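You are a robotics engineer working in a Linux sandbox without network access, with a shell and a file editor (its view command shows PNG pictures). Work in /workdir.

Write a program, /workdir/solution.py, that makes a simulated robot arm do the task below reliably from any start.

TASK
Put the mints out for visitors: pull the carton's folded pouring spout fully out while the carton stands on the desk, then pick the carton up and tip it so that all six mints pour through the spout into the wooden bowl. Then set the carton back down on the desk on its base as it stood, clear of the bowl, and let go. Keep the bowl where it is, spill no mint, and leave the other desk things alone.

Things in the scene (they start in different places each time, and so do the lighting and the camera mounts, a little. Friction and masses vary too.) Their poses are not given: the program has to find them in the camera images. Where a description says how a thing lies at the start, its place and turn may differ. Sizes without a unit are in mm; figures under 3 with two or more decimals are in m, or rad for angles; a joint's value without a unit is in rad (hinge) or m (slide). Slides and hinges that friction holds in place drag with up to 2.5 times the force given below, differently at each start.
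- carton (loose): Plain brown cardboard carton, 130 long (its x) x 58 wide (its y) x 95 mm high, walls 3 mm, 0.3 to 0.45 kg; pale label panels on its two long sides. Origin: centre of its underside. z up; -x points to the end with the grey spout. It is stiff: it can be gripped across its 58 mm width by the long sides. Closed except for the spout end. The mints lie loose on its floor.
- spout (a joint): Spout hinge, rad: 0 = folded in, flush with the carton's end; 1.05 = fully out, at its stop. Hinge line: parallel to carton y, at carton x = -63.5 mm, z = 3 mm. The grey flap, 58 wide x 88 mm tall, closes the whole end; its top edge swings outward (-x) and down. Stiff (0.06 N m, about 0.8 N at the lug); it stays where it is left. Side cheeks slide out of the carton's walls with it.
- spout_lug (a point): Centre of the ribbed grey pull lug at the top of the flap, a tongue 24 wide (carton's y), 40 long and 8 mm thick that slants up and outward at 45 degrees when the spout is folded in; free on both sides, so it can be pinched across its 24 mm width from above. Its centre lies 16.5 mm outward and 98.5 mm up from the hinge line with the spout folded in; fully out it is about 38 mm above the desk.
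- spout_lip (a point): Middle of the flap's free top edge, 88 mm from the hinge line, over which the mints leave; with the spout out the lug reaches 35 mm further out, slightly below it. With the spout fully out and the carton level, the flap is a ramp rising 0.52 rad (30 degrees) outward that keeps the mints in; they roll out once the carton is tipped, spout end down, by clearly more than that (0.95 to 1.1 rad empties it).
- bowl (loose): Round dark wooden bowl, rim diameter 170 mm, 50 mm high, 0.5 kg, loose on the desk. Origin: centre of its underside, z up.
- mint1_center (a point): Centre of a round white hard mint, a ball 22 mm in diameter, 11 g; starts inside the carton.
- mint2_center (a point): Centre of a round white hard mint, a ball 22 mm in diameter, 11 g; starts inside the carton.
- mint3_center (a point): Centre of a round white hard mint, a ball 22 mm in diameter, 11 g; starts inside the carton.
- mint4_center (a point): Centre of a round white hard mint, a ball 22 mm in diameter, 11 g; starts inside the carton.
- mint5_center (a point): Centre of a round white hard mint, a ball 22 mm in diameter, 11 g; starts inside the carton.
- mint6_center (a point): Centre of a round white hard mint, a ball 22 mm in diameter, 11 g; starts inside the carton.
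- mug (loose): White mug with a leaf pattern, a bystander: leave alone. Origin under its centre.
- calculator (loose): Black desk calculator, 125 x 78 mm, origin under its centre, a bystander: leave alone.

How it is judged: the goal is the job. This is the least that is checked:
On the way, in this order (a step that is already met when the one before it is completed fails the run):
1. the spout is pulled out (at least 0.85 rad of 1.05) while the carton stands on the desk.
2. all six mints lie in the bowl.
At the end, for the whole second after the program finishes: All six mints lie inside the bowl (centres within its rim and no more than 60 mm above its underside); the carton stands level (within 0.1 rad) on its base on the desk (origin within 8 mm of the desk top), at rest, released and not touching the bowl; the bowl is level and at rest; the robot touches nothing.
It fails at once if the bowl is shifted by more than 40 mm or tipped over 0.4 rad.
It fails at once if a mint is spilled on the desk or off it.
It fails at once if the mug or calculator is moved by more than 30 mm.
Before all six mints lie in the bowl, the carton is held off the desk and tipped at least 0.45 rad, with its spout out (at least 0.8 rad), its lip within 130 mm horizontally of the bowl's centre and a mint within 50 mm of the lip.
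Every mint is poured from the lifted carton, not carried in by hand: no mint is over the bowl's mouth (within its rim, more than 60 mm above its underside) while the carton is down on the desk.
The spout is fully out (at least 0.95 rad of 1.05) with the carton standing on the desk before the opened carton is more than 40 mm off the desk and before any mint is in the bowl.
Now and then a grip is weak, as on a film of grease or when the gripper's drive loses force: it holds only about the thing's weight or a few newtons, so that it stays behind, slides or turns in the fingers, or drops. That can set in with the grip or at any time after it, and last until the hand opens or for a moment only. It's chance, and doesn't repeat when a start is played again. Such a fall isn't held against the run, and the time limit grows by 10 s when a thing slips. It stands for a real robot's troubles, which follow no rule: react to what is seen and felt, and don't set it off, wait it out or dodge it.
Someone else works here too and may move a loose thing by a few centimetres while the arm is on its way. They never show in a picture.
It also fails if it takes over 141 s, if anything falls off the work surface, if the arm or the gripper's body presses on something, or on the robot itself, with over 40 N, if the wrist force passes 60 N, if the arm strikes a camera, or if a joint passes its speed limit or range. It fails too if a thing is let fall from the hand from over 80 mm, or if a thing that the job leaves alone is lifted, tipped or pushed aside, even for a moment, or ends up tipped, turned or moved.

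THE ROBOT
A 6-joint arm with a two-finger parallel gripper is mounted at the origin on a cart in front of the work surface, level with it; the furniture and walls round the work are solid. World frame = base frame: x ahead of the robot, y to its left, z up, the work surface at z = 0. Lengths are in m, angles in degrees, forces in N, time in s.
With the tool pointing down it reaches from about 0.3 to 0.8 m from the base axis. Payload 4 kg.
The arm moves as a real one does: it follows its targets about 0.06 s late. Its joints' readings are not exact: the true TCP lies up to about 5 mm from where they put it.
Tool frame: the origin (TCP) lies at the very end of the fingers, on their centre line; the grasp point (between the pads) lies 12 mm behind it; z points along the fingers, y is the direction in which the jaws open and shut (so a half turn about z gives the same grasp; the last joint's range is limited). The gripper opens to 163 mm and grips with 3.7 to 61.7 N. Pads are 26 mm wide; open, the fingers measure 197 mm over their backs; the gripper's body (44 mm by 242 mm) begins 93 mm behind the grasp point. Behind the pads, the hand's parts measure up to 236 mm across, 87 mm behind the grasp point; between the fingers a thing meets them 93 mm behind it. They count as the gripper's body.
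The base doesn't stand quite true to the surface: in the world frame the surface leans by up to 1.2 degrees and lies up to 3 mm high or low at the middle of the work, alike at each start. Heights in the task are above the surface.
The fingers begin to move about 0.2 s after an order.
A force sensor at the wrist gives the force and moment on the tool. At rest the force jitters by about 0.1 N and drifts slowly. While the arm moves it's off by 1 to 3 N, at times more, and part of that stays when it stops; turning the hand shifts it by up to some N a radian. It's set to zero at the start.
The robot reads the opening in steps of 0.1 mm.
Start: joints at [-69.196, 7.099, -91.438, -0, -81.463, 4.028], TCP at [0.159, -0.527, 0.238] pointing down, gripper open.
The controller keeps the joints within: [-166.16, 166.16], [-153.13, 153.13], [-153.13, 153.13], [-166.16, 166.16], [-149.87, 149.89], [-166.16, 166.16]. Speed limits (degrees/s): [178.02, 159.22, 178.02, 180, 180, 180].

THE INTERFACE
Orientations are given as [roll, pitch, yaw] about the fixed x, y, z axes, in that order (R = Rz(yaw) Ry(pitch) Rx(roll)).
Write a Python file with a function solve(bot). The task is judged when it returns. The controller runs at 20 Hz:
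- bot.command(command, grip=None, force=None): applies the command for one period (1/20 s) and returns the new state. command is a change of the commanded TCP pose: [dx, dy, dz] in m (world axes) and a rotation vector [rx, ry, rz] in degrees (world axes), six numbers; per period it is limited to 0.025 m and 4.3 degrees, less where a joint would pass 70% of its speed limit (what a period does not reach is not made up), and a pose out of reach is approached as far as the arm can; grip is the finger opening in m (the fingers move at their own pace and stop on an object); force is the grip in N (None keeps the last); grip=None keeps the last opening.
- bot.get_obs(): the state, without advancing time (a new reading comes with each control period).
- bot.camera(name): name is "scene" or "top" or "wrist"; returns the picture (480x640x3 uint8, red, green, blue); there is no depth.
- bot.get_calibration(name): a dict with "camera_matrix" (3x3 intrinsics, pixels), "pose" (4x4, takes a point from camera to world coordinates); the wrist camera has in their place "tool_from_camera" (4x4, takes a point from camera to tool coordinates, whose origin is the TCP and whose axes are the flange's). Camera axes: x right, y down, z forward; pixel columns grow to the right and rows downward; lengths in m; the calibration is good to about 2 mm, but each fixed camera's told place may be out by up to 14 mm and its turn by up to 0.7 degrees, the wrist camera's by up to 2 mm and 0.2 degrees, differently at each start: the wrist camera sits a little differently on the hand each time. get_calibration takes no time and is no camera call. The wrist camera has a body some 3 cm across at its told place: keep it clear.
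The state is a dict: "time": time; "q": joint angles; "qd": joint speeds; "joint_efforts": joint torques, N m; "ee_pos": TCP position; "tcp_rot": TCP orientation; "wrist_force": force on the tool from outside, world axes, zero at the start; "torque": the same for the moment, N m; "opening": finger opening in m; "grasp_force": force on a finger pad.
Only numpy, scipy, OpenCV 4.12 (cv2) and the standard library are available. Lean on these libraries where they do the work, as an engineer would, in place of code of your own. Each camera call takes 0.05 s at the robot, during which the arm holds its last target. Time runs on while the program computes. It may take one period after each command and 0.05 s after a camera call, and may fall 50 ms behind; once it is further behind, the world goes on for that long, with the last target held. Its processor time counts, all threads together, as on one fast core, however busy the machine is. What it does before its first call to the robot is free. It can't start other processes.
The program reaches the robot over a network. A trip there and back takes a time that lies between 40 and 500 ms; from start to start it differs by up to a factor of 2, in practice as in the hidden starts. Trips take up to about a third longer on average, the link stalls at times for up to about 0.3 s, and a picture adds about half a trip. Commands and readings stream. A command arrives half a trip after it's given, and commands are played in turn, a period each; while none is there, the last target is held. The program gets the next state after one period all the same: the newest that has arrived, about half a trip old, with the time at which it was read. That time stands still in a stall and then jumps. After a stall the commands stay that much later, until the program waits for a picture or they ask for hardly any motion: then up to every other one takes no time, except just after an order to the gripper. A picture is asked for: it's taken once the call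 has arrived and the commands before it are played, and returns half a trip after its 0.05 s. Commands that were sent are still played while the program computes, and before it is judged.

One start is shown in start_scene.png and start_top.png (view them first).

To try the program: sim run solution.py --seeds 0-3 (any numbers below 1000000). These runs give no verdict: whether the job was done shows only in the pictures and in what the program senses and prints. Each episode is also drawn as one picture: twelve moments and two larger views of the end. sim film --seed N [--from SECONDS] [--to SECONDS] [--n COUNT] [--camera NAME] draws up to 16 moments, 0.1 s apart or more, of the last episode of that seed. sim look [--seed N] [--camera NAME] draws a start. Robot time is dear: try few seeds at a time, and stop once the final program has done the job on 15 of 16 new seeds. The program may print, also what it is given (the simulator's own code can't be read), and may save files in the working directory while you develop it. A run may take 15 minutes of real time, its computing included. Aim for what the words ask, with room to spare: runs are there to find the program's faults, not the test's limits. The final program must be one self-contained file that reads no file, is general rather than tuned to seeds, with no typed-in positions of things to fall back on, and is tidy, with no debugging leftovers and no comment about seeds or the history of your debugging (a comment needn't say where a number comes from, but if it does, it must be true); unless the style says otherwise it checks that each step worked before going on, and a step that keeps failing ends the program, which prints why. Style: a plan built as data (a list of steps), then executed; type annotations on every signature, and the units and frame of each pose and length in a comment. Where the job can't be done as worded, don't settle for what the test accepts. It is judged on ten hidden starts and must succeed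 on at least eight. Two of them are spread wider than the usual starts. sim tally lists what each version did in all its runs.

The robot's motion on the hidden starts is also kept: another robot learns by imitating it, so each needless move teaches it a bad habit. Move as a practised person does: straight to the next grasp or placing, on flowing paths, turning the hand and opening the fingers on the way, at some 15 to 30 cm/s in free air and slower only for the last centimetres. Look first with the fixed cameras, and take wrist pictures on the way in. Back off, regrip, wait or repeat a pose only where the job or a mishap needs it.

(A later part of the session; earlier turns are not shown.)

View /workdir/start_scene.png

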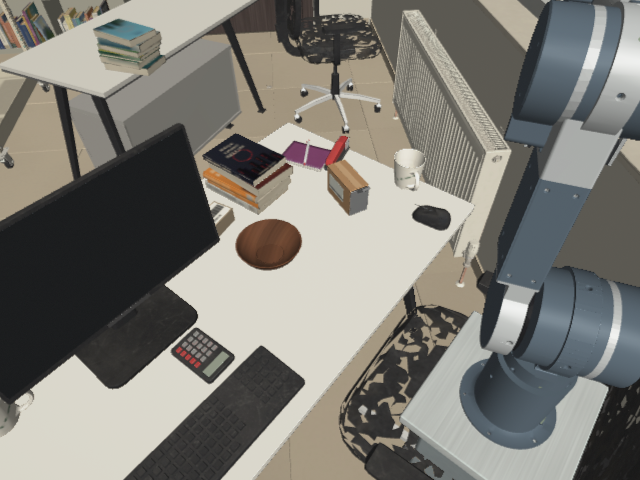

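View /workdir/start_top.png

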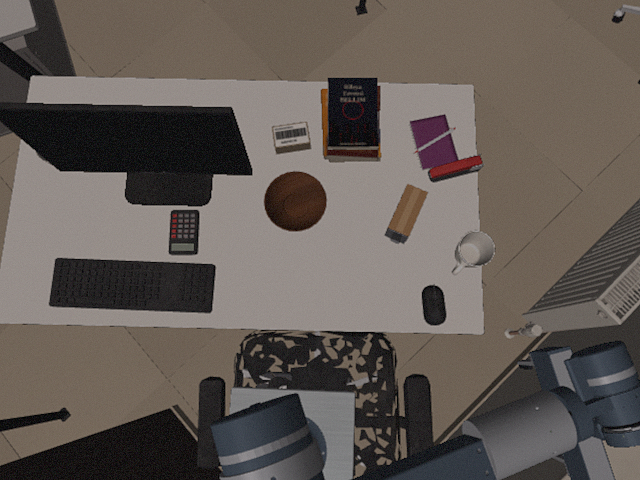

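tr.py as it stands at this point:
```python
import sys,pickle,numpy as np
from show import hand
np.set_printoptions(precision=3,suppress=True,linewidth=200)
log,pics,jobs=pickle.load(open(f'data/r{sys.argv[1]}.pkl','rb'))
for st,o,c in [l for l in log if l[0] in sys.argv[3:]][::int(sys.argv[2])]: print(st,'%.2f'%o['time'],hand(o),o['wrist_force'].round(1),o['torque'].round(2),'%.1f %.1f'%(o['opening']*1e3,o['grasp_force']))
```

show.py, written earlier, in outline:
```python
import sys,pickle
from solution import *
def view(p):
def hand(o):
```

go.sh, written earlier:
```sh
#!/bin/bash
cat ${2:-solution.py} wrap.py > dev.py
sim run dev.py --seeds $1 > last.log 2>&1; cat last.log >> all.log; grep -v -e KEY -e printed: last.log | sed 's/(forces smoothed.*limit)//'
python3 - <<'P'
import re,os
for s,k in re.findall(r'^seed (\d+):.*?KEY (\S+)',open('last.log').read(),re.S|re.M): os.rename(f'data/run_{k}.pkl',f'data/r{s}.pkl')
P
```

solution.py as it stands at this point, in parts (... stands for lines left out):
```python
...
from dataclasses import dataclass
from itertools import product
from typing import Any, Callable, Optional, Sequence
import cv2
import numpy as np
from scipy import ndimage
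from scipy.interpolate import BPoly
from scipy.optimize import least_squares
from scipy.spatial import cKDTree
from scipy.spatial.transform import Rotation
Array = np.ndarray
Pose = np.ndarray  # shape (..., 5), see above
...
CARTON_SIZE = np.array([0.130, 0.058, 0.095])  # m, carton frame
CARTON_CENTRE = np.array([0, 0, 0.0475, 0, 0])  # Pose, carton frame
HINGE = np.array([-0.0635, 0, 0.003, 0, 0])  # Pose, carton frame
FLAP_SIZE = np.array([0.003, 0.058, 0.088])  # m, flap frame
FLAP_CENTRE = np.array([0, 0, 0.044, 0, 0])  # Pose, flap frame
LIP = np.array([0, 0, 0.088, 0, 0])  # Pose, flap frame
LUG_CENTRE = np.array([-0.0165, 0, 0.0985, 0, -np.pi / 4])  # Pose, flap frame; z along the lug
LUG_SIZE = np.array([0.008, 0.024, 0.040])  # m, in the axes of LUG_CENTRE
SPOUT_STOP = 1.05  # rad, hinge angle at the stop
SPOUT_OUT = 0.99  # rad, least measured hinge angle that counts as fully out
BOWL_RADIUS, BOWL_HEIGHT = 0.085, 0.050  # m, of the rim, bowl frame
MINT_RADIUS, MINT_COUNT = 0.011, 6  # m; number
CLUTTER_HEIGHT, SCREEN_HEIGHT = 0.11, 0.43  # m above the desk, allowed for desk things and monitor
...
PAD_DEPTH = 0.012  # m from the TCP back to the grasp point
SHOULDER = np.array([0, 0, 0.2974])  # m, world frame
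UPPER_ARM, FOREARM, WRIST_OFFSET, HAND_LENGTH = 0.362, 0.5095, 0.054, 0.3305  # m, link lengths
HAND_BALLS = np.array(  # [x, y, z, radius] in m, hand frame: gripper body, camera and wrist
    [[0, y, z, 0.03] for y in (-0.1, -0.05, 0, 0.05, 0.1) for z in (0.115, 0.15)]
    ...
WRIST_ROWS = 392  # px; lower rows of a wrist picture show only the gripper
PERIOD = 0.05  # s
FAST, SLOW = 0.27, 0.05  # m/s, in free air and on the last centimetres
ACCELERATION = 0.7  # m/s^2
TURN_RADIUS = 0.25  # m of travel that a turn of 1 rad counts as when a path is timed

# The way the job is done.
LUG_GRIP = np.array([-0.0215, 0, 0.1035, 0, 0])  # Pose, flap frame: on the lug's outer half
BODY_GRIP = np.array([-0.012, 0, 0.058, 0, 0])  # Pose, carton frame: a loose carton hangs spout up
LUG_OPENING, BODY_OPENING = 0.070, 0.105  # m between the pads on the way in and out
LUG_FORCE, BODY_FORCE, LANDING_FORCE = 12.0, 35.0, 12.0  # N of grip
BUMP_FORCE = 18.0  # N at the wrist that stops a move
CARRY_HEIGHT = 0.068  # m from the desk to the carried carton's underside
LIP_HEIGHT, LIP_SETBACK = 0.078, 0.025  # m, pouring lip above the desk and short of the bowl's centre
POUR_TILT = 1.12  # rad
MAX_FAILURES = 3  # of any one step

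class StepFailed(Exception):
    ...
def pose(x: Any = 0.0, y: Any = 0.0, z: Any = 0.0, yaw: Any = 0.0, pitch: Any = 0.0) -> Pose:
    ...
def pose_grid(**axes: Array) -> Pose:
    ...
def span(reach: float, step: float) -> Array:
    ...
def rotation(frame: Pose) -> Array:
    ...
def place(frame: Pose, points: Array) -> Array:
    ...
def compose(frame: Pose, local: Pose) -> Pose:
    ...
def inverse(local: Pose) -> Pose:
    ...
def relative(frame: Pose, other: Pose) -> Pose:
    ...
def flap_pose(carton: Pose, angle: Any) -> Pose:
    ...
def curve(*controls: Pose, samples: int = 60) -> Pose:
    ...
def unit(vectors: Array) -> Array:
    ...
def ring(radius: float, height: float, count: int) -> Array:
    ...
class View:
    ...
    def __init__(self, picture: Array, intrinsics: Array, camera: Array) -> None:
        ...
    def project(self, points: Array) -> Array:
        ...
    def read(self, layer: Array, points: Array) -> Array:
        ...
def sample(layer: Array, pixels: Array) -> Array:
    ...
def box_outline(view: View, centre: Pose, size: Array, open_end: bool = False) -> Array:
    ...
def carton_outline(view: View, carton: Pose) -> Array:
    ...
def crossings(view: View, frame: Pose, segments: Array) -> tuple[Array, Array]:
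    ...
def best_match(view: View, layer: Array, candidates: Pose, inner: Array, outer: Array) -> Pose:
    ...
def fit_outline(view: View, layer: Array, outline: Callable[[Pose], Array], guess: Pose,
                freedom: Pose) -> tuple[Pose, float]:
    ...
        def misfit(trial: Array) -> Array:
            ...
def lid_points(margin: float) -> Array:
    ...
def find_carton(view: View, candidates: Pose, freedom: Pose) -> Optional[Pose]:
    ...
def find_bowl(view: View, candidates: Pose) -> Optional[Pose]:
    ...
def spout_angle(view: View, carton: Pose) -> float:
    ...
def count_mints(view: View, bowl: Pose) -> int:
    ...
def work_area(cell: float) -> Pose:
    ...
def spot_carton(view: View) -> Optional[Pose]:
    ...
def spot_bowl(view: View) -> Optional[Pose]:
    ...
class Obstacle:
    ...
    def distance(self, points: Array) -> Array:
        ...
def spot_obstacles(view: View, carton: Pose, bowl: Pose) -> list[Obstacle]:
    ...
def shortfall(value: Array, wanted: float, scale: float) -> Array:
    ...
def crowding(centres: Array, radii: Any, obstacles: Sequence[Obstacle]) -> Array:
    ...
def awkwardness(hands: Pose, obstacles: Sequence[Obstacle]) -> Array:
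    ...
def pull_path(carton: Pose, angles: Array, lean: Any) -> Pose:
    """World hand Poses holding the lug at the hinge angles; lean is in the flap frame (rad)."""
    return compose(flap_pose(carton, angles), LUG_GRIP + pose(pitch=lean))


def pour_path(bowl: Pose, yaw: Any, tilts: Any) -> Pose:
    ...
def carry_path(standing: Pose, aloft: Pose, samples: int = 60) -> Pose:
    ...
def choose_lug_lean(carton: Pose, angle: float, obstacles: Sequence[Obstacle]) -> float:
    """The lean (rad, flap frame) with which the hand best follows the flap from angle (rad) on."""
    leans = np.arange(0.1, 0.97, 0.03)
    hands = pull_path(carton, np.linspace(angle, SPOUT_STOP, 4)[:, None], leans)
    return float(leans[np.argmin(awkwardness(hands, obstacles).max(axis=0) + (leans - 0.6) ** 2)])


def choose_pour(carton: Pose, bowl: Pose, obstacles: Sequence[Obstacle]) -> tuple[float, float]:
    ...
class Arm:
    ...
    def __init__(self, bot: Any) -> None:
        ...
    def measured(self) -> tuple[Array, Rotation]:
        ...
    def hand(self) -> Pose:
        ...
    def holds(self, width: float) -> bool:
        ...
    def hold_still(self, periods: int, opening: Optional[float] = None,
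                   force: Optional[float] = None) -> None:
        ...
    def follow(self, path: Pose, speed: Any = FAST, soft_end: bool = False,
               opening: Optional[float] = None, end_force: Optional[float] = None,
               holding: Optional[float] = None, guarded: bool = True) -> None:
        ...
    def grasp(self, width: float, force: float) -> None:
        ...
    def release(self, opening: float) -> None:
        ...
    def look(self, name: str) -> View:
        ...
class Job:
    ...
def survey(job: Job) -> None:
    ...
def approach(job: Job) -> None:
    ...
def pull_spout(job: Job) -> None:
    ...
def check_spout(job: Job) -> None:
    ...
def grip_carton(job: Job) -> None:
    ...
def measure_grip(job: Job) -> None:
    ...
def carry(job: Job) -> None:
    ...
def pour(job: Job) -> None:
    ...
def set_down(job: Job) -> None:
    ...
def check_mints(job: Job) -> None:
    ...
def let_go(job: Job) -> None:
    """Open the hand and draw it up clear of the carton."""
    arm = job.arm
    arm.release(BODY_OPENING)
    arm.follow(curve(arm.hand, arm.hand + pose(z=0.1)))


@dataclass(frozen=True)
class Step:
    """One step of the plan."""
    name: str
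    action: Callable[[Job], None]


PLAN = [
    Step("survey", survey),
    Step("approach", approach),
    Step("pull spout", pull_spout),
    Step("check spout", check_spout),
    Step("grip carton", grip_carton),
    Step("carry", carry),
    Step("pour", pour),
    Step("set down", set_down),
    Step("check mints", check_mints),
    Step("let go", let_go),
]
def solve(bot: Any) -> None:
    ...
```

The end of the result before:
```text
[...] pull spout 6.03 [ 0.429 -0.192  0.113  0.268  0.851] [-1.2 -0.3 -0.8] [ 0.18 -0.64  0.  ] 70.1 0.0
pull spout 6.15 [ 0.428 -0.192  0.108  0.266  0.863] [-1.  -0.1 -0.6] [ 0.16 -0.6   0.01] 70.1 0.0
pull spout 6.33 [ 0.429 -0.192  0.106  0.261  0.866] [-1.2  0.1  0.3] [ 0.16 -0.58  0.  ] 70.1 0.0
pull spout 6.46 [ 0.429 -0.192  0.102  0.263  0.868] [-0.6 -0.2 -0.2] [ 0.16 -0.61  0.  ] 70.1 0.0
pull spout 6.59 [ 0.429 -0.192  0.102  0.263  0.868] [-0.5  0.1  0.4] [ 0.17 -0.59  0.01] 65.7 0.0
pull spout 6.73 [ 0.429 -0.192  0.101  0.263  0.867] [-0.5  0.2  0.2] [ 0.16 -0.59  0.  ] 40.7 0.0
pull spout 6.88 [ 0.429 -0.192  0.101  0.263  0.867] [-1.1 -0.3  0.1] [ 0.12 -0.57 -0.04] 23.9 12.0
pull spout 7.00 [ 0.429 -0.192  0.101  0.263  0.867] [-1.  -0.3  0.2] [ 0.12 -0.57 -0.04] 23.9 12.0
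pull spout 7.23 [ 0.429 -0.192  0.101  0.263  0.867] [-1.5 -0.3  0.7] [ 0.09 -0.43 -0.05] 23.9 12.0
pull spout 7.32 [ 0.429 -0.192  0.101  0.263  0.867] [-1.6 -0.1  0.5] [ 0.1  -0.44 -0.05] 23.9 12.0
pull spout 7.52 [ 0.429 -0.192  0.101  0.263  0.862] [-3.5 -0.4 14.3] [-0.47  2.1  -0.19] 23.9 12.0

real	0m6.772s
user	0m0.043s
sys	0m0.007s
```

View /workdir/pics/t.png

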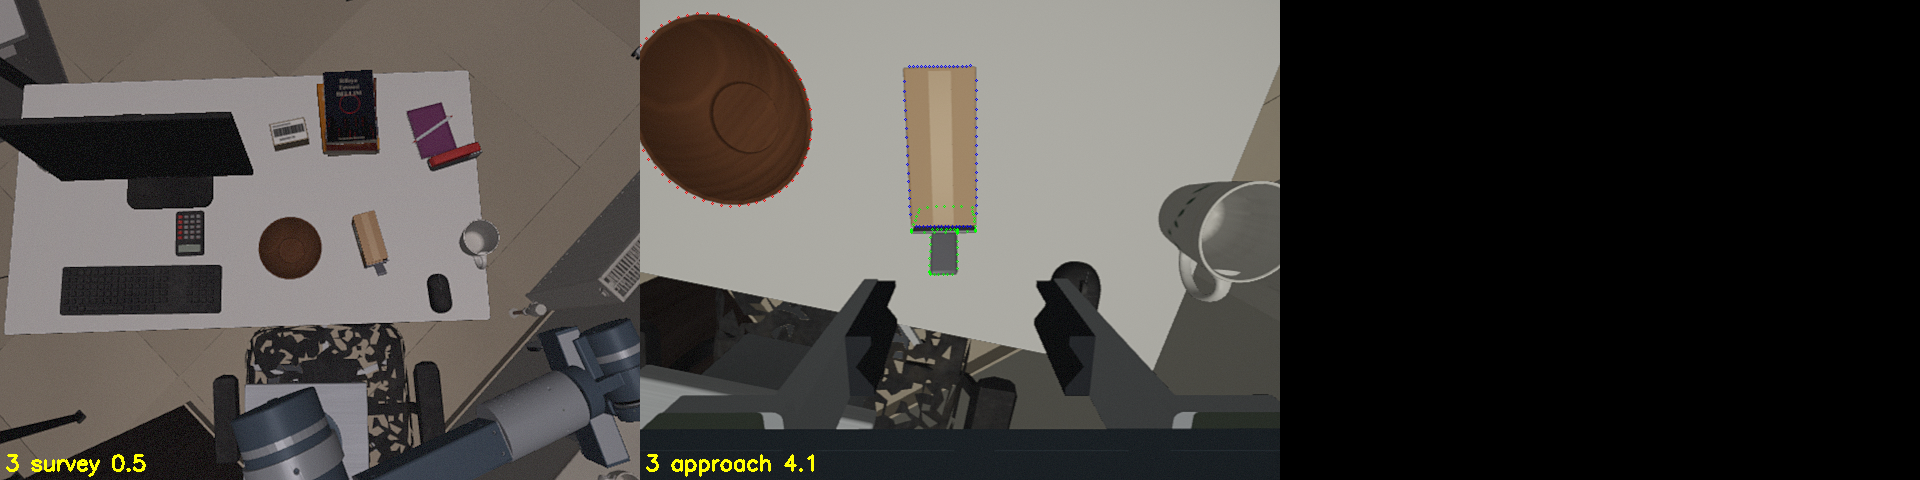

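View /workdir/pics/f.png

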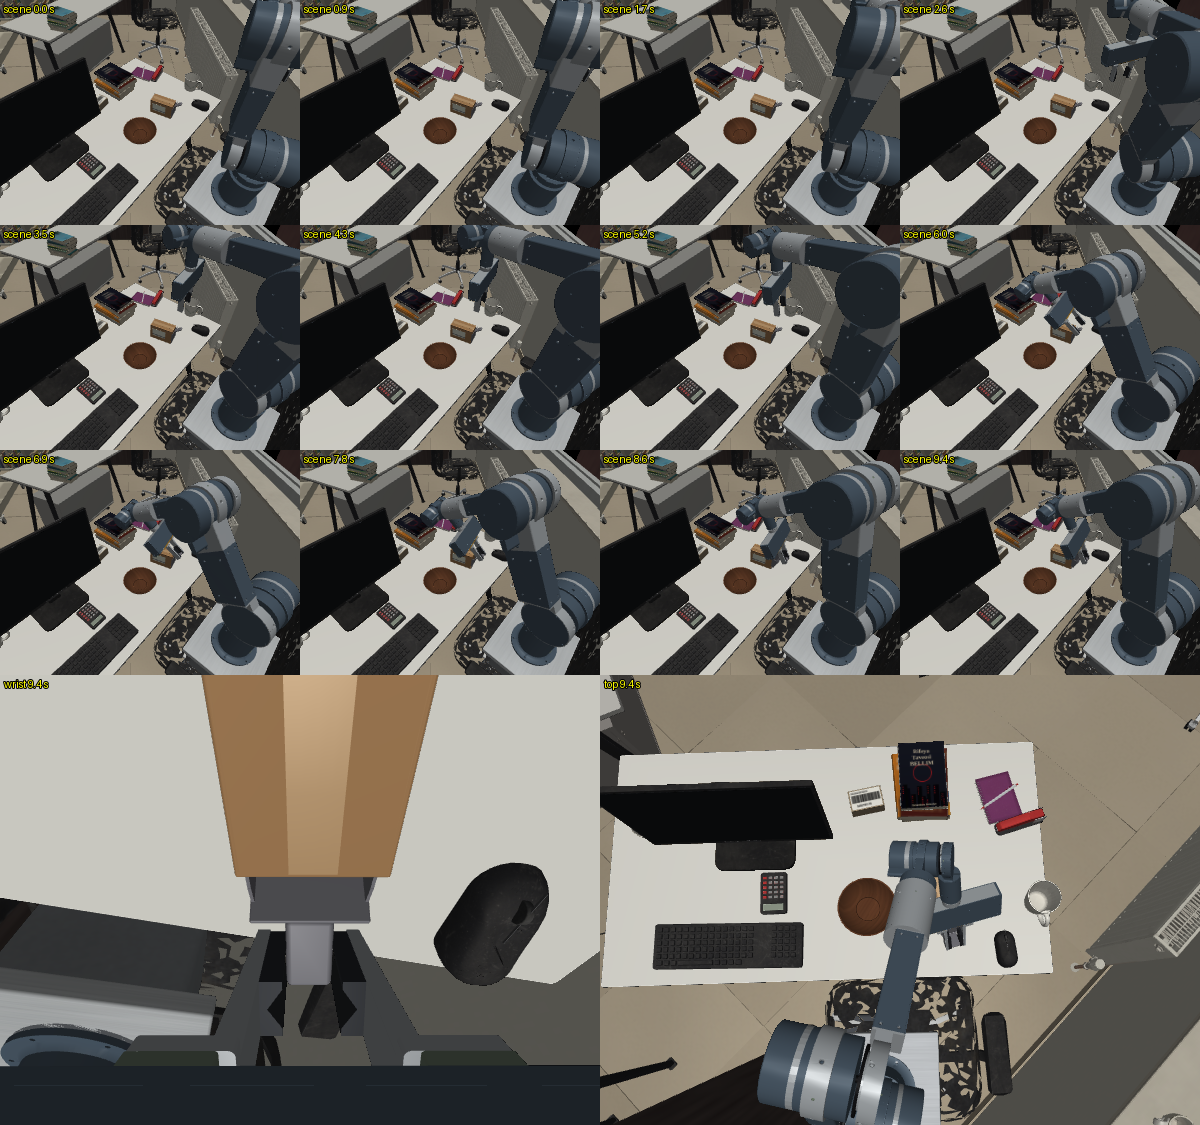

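```bash
cd /workdir; python3 - <<'E'
s=open('solution.py').read()
s=s.replace("LUG_GRIP + pose(pitch=lean))","LUG_GRIP + pose(pitch=lean + angles))").replace("np.arange(0.1, 0.97, 0.03)","np.arange(-0.1, 0.31, 0.025)").replace("(leans - 0.6)","(leans - 0.05)").replace("= 12.0, 35.0, 12.0","= 4.5, 35.0, 8.0")
open('solution.py','w').write(s)
E
./go.sh 3; python3 show.py 3; python3 tr.py 3 3 "pull spout" "set down"|tail -n +14; cp $(ls -t pics/film*|head -1) pics/f.png
```

View /workdir/pics/t.png

View /workdir/pics/f.png

```text
seed 3: ran (17.27 s, 0.28 s of it while the program computed)
  peaks : {'wrist_N': 5.44, 'joint_speed': 0.39}
    [0.6 survey F0] carton=[ 0.5213 -0.1836  0.      0.2484  0.    ] bowl=[0.5019 0.0262 0.     0.     0.    ] bowl_from_top=[0.5019 0.0262 0.     0.     0.    ] spout=0.0 pour_yaw=0.0 poured=False
    [4.2 approach F4] carton=[ 0.5177 -0.1675 -0.0048  0.2655 -0.0008] bowl=[ 0.4962  0.0428 -0.0048  0.      0.    ] top_error=[-0.0036  0.0161 -0.0048  0.     -0.    ] spout=0.07
    [8.4 pull spout F5] 
    [10.2 check spout F3] carton=[ 0.5182 -0.1667 -0.0047  0.2675 -0.    ] spout=1.08
    [12.6 grip carton F3] grip=[-0.012  0.     0.058  0.     0.3  ] pour_yaw=-0.7825
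    [15.6 carry F8] 
    carry: the carton is not seen in the fingers
seed 3 drawn, picture: /workdir/pics/film_28_3.png
1 run
pull spout 6.16 [ 0.428 -0.192  0.1    0.265  0.299] [-0.7 -0.2 -0.1] [ 0.06 -0.22 -0.  ] 70.1 0.0
pull spout 6.33 [ 0.428 -0.192  0.1    0.266  0.299] [-0.9 -0.1 -0.2] [ 0.07 -0.21  0.  ] 51.8 0.0
pull spout 6.47 [ 0.428 -0.192  0.1    0.266  0.299] [-0.8  0.2 -0. ] [ 0.06 -0.22  0.  ] 26.0 0.0
pull spout 6.59 [ 0.428 -0.192  0.1    0.265  0.299] [-1.2  0.   0.4] [ 0.01 -0.1  -0.04] 24.1 4.5
pull spout 6.74 [ 0.428 -0.192  0.1    0.265  0.299] [-1.3 -0.   0.4] [ 0.   -0.09 -0.05] 24.1 4.5
pull spout 6.89 [ 0.428 -0.192  0.1    0.265  0.299] [-1.2 -0.1  0.5] [ 0.   -0.1  -0.04] 24.1 4.5
pull spout 7.01 [ 0.428 -0.192  0.1    0.265  0.299] [-1.4 -0.   0.3] [ 0.01 -0.1  -0.05] 24.1 4.5
pull spout 7.24 [ 0.424 -0.193  0.099  0.269  0.295] [ 1.5 -0.4  4. ] [-0.21 -0.22  0.  ] 24.1 4.5
pull spout 7.32 [ 0.417 -0.195  0.096  0.269  0.295] [ 0.5 -1.2  2.6] [-0.24 -0.48  0.03] 24.1 4.5
pull spout 7.53 [ 0.388 -0.203  0.077  0.267  0.295] [ 2.1 -0.7 -0.1] [-0.07 -0.57 -0.03] 24.1 4.5
pull spout 7.65 [ 0.374 -0.206  0.061  0.267  0.295] [-1.3 -0.9  1.2] [-0.05 -0.36 -0.06] 24.1 4.5
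pull spout 7.80 [ 0.364 -0.209  0.045  0.266  0.295] [-0.9 -2.6  1.3] [-0.11 -0.39 -0.04] 24.1 4.5
pull spout 7.96 [ 0.361 -0.21   0.037  0.266  0.298] [-3.6 -0.9  2.8] [-0.12  0.34 -0.03] 23.9 4.5
pull spout 8.13 [ 0.359 -0.211  0.03   0.266  0.297] [-1.1 -1.4  1. ] [-0.07 -0.22  0.  ] 23.9 4.5
pull spout 8.27 [ 0.359 -0.211  0.029  0.266  0.297] [-0.2 -0.6  1.6] [-0.02 -0.26 -0.02] 23.9 4.5
```

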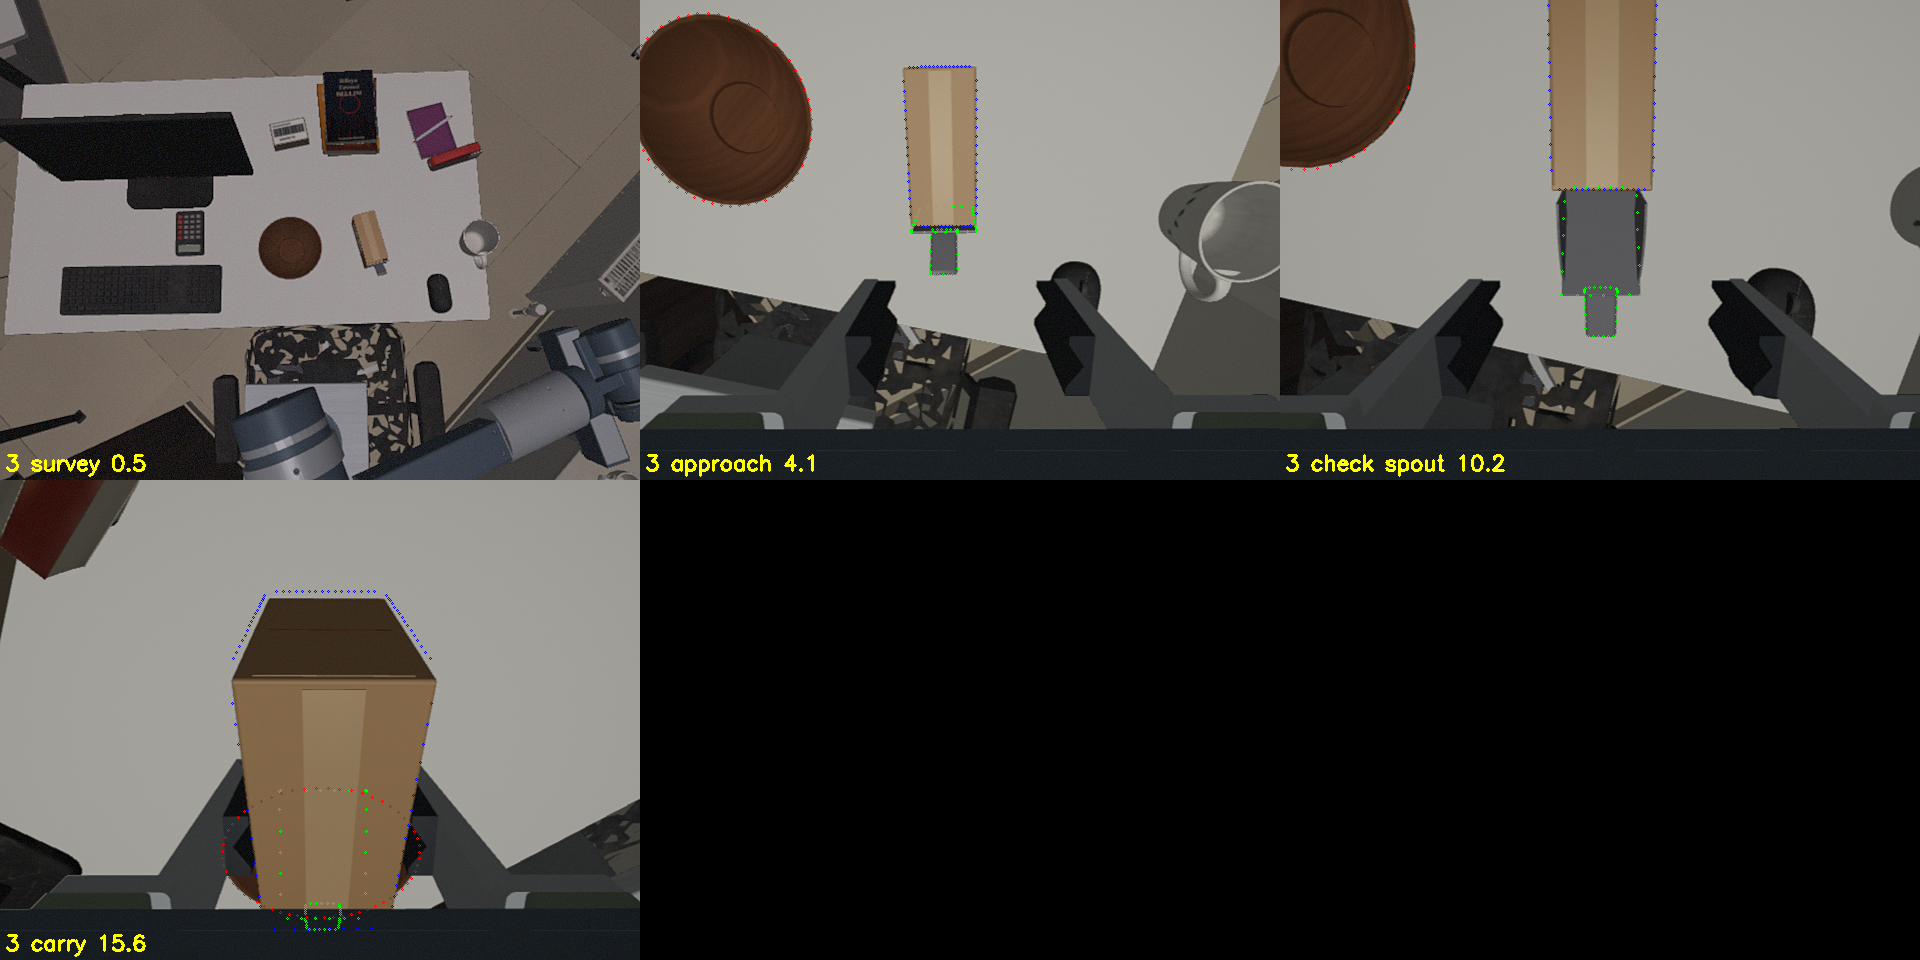

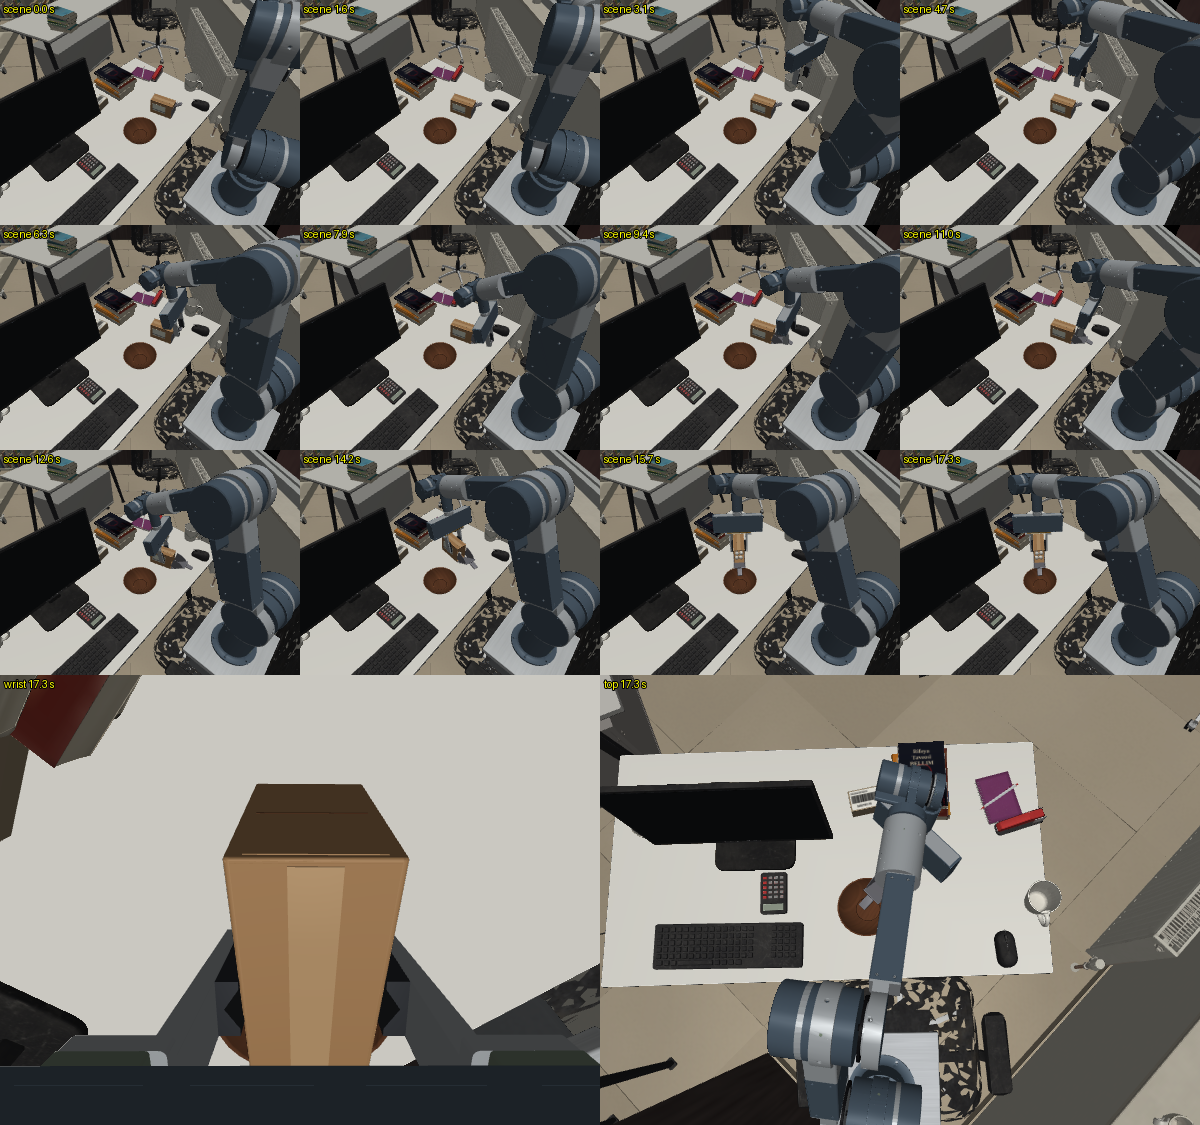

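```bash
cd /workdir; cat > t3.py <<'E'
from show import *
np.set_printoptions(precision=4,suppress=True,linewidth=200)
log,pics,jobs=pickle.load(open(f'data/r3.pkl','rb'))
p=pics[3];v=view(p);h=hand(p[3]);g=jobs[-1][1]['grip']
slips = pose_grid(x=span(0.04, 0.005), z=np.arange(-0.01, 0.05, 0.005), pitch=span(0.9, 0.06))
b=best_match(v,v.tan,compose(h,inverse(g+slips)),lid_points(-.004),lid_points(.004));print(relative(b,h))
for G in (b,compose(h,inverse(g))):
  c,m=fit_outline(v,v.warm,lambda a:carton_outline(v,a),G,pose(.02,.02,.02,.01,.3));print(relative(c,h),m)
cv2.imwrite('pics/t.png',np.hstack([v.tan,v.warm,v.dark])*255)
E
python3 t3.py; python3 tr.py 3 2 "grip carton" carry | tail -42
```

View /workdir/pics/t.png

```text
[-0.027  0.     0.058  0.     0.42 ]
[-0.0084  0.0003  0.0584  0.      0.3026] 0.71875
[-0.0084  0.0003  0.0584  0.      0.3026] 0.71875
grip carton 10.50 [ 0.402 -0.2    0.136  0.265 -0.122] [-1.  -0.2  0. ] [-0.03  0.12  0.  ] 105.0 0.0
grip carton 10.71 [ 0.402 -0.2    0.136  0.265 -0.122] [-0.9 -0.2 -0.2] [-0.03  0.12 -0.  ] 105.0 0.0
grip carton 10.78 [ 0.402 -0.2    0.136  0.265 -0.122] [-1.1 -0.1 -0.5] [-0.03  0.12  0.  ] 105.0 0.0
grip carton 10.88 [ 0.402 -0.199  0.135  0.262 -0.12 ] [-1.5  0.1 -0.9] [-0.01  0.16 -0.01] 105.0 0.0
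grip carton 11.03 [ 0.407 -0.197  0.134  0.26  -0.091] [-2.6 -0.4  0.2] [-0.05  0.18 -0.  ] 105.0 0.0
grip carton 11.08 [ 0.413 -0.196  0.135  0.26  -0.069] [-1.9  0.7 -1.5] [-0.03  0.13 -0.01] 105.0 0.0
grip carton 11.23 [ 0.436 -0.19   0.133  0.262  0.019] [-2.2  0.6  2. ] [-0.01  0.05 -0.01] 105.0 0.0
grip carton 11.32 [ 0.453 -0.185  0.128  0.265  0.086] [-2.   0.3 -0.3] [ 0.02 -0.06  0.  ] 105.0 0.0
grip carton 11.43 [ 0.472 -0.179  0.119  0.267  0.159] [-0.1 -0.1  0.4] [ 0.03 -0.12  0.  ] 105.0 0.0
grip carton 11.45 [ 0.476 -0.178  0.116  0.267  0.176] [-2.4 -0.2  0.6] [ 0.04 -0.14 -0.  ] 105.0 0.0
grip carton 11.53 [ 0.487 -0.175  0.106  0.27   0.212] [ 0.2  0.7 -0.4] [ 0.06 -0.31  0.  ] 105.0 0.0
grip carton 11.62 [ 0.494 -0.173  0.095  0.268  0.255] [-0.5  0.2 -0.2] [ 0.06 -0.13 -0.  ] 105.0 0.0
grip carton 11.80 [ 0.504 -0.169  0.068  0.269  0.299] [-1.6  0.6 -2. ] [ 0.08 -0.26 -0.  ] 105.0 0.0
grip carton 11.89 [ 0.504 -0.17   0.062  0.268  0.304] [-0.2  0.1 -1. ] [ 0.07 -0.22  0.  ] 105.0 0.0
grip carton 12.01 [ 0.507 -0.171  0.061  0.267  0.297] [-0.5 -0.2 -0.6] [ 0.05 -0.21 -0.  ] 105.0 0.0
grip carton 12.11 [ 0.508 -0.171  0.059  0.266  0.293] [-0.6 -0.1  0.4] [ 0.07 -0.22 -0.  ] 105.0 0.0
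grip carton 12.20 [ 0.508 -0.171  0.056  0.266  0.294] [-1.2 -0.3 -0.2] [ 0.07 -0.22  0.01] 105.0 0.0
grip carton 12.30 [ 0.508 -0.171  0.055  0.267  0.296] [-1.  -0.1 -0. ] [ 0.06 -0.21 -0.  ] 105.0 0.0
grip carton 12.40 [ 0.507 -0.171  0.055  0.267  0.297] [-0.7 -0.2  0.2] [ 0.06 -0.21  0.  ] 98.3 0.0
grip carton 12.53 [ 0.507 -0.17   0.055  0.267  0.297] [-1.  -0.1 -0.1] [ 0.07 -0.22  0.  ] 74.0 0.0
grip carton 12.63 [ 0.507 -0.171  0.055  0.267  0.298] [-1.7 -0.5  2.6] [-0.08  0.14  0.07] 57.8 35.0
carry 12.73 [ 0.507 -0.171  0.055  0.267  0.298] [-1.8 -0.3  5. ] [0.06 0.27 0.03] 57.8 35.0
carry 12.83 [ 0.507 -0.171  0.055  0.267  0.298] [-1.6 -0.4  5.1] [0.04 0.26 0.04] 57.8 35.0
carry 12.93 [ 0.507 -0.171  0.055  0.267  0.298] [-1.7 -0.4  4.9] [0.04 0.26 0.03] 57.8 35.0
carry 12.99 [ 0.507 -0.171  0.055  0.267  0.298] [-1.7 -0.2  5. ] [0.04 0.27 0.03] 57.8 35.0
carry 13.09 [ 0.507 -0.171  0.055  0.267  0.298] [-1.7 -0.3  5. ] [0.04 0.27 0.03] 57.8 35.0
carry 13.19 [ 0.507 -0.171  0.055  0.267  0.298] [ 0.6 -0.9 -1.7] [ 0.   -0.53  0.04] 57.8 35.0
carry 13.29 [ 0.505 -0.17   0.057  0.268  0.303] [-1.7 -1.1 -4.4] [ 0.12 -0.42  0.  ] 57.8 35.0
carry 13.43 [ 0.503 -0.17   0.069  0.269  0.307] [-1.4 -0.9 -4.6] [ 0.13 -0.46  0.  ] 57.8 35.0
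carry 13.53 [ 0.504 -0.171  0.089  0.267  0.306] [-0.9 -1.5 -7.1] [ 0.12 -0.4  -0.  ] 57.8 35.0
carry 13.55 [ 0.504 -0.171  0.095  0.266  0.305] [-2.6 -1.4 -6.4] [ 0.12 -0.41  0.01] 57.8 35.0
carry 13.65 [ 0.507 -0.169  0.118  0.243  0.3  ] [-0.6 -1.  -3.4] [ 0.02 -0.27  0.03] 57.8 35.0
carry 13.76 [ 0.516 -0.163  0.131  0.172  0.29 ] [-1.7 -1.9 -0.6] [ 0.05 -0.37 -0.  ] 57.8 35.0
carry 13.86 [ 0.523 -0.155  0.132  0.098  0.29 ] [-1.4 -1.5 -3.6] [ 0.05 -0.41  0.  ] 57.8 35.0
carry 13.99 [ 0.531 -0.144  0.13  -0.002  0.295] [-2.2 -0.  -3.8] [ 0.01 -0.4  -0.01] 57.8 35.0
carry 14.07 [ 0.536 -0.138  0.129 -0.065  0.296] [-3.6  0.2 -2.7] [-0.02 -0.41  0.01] 57.8 35.0
carry 14.18 [ 0.543 -0.131  0.129 -0.141  0.295] [-0.2 -0.6 -4.1] [-0.05 -0.41 -0.  ] 57.8 35.0
carry 14.28 [ 0.55  -0.123  0.128 -0.216  0.294] [-0.5  0.9 -4.1] [-0.08 -0.4  -0.01] 57.8 35.0
carry 14.38 [ 0.557 -0.115  0.128 -0.292  0.294] [-0.3  0.7 -3.3] [-0.13 -0.4  -0.  ] 57.8 35.0
carry 14.51 [ 0.567 -0.105  0.127 -0.392  0.294] [-1.2  1.  -4.1] [-0.16 -0.38 -0.01] 57.8 35.0
carry 14.58 [ 0.572 -0.1    0.127 -0.448  0.294] [ 0.2 -1.1 -3.5] [-0.19 -0.38 -0.  ] 57.8 35.0
carry 14.68 [ 0.579 -0.092  0.126 -0.524  0.296] [-1.  -0.7 -3.8] [-0.22 -0.37 -0.  ] 57.8 35.0
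[ WARN:0@0.425] global loadsave.cpp:1063 imwrite_ Unsupported depth image for selected encoder is fallbacked to CV_8U.
```

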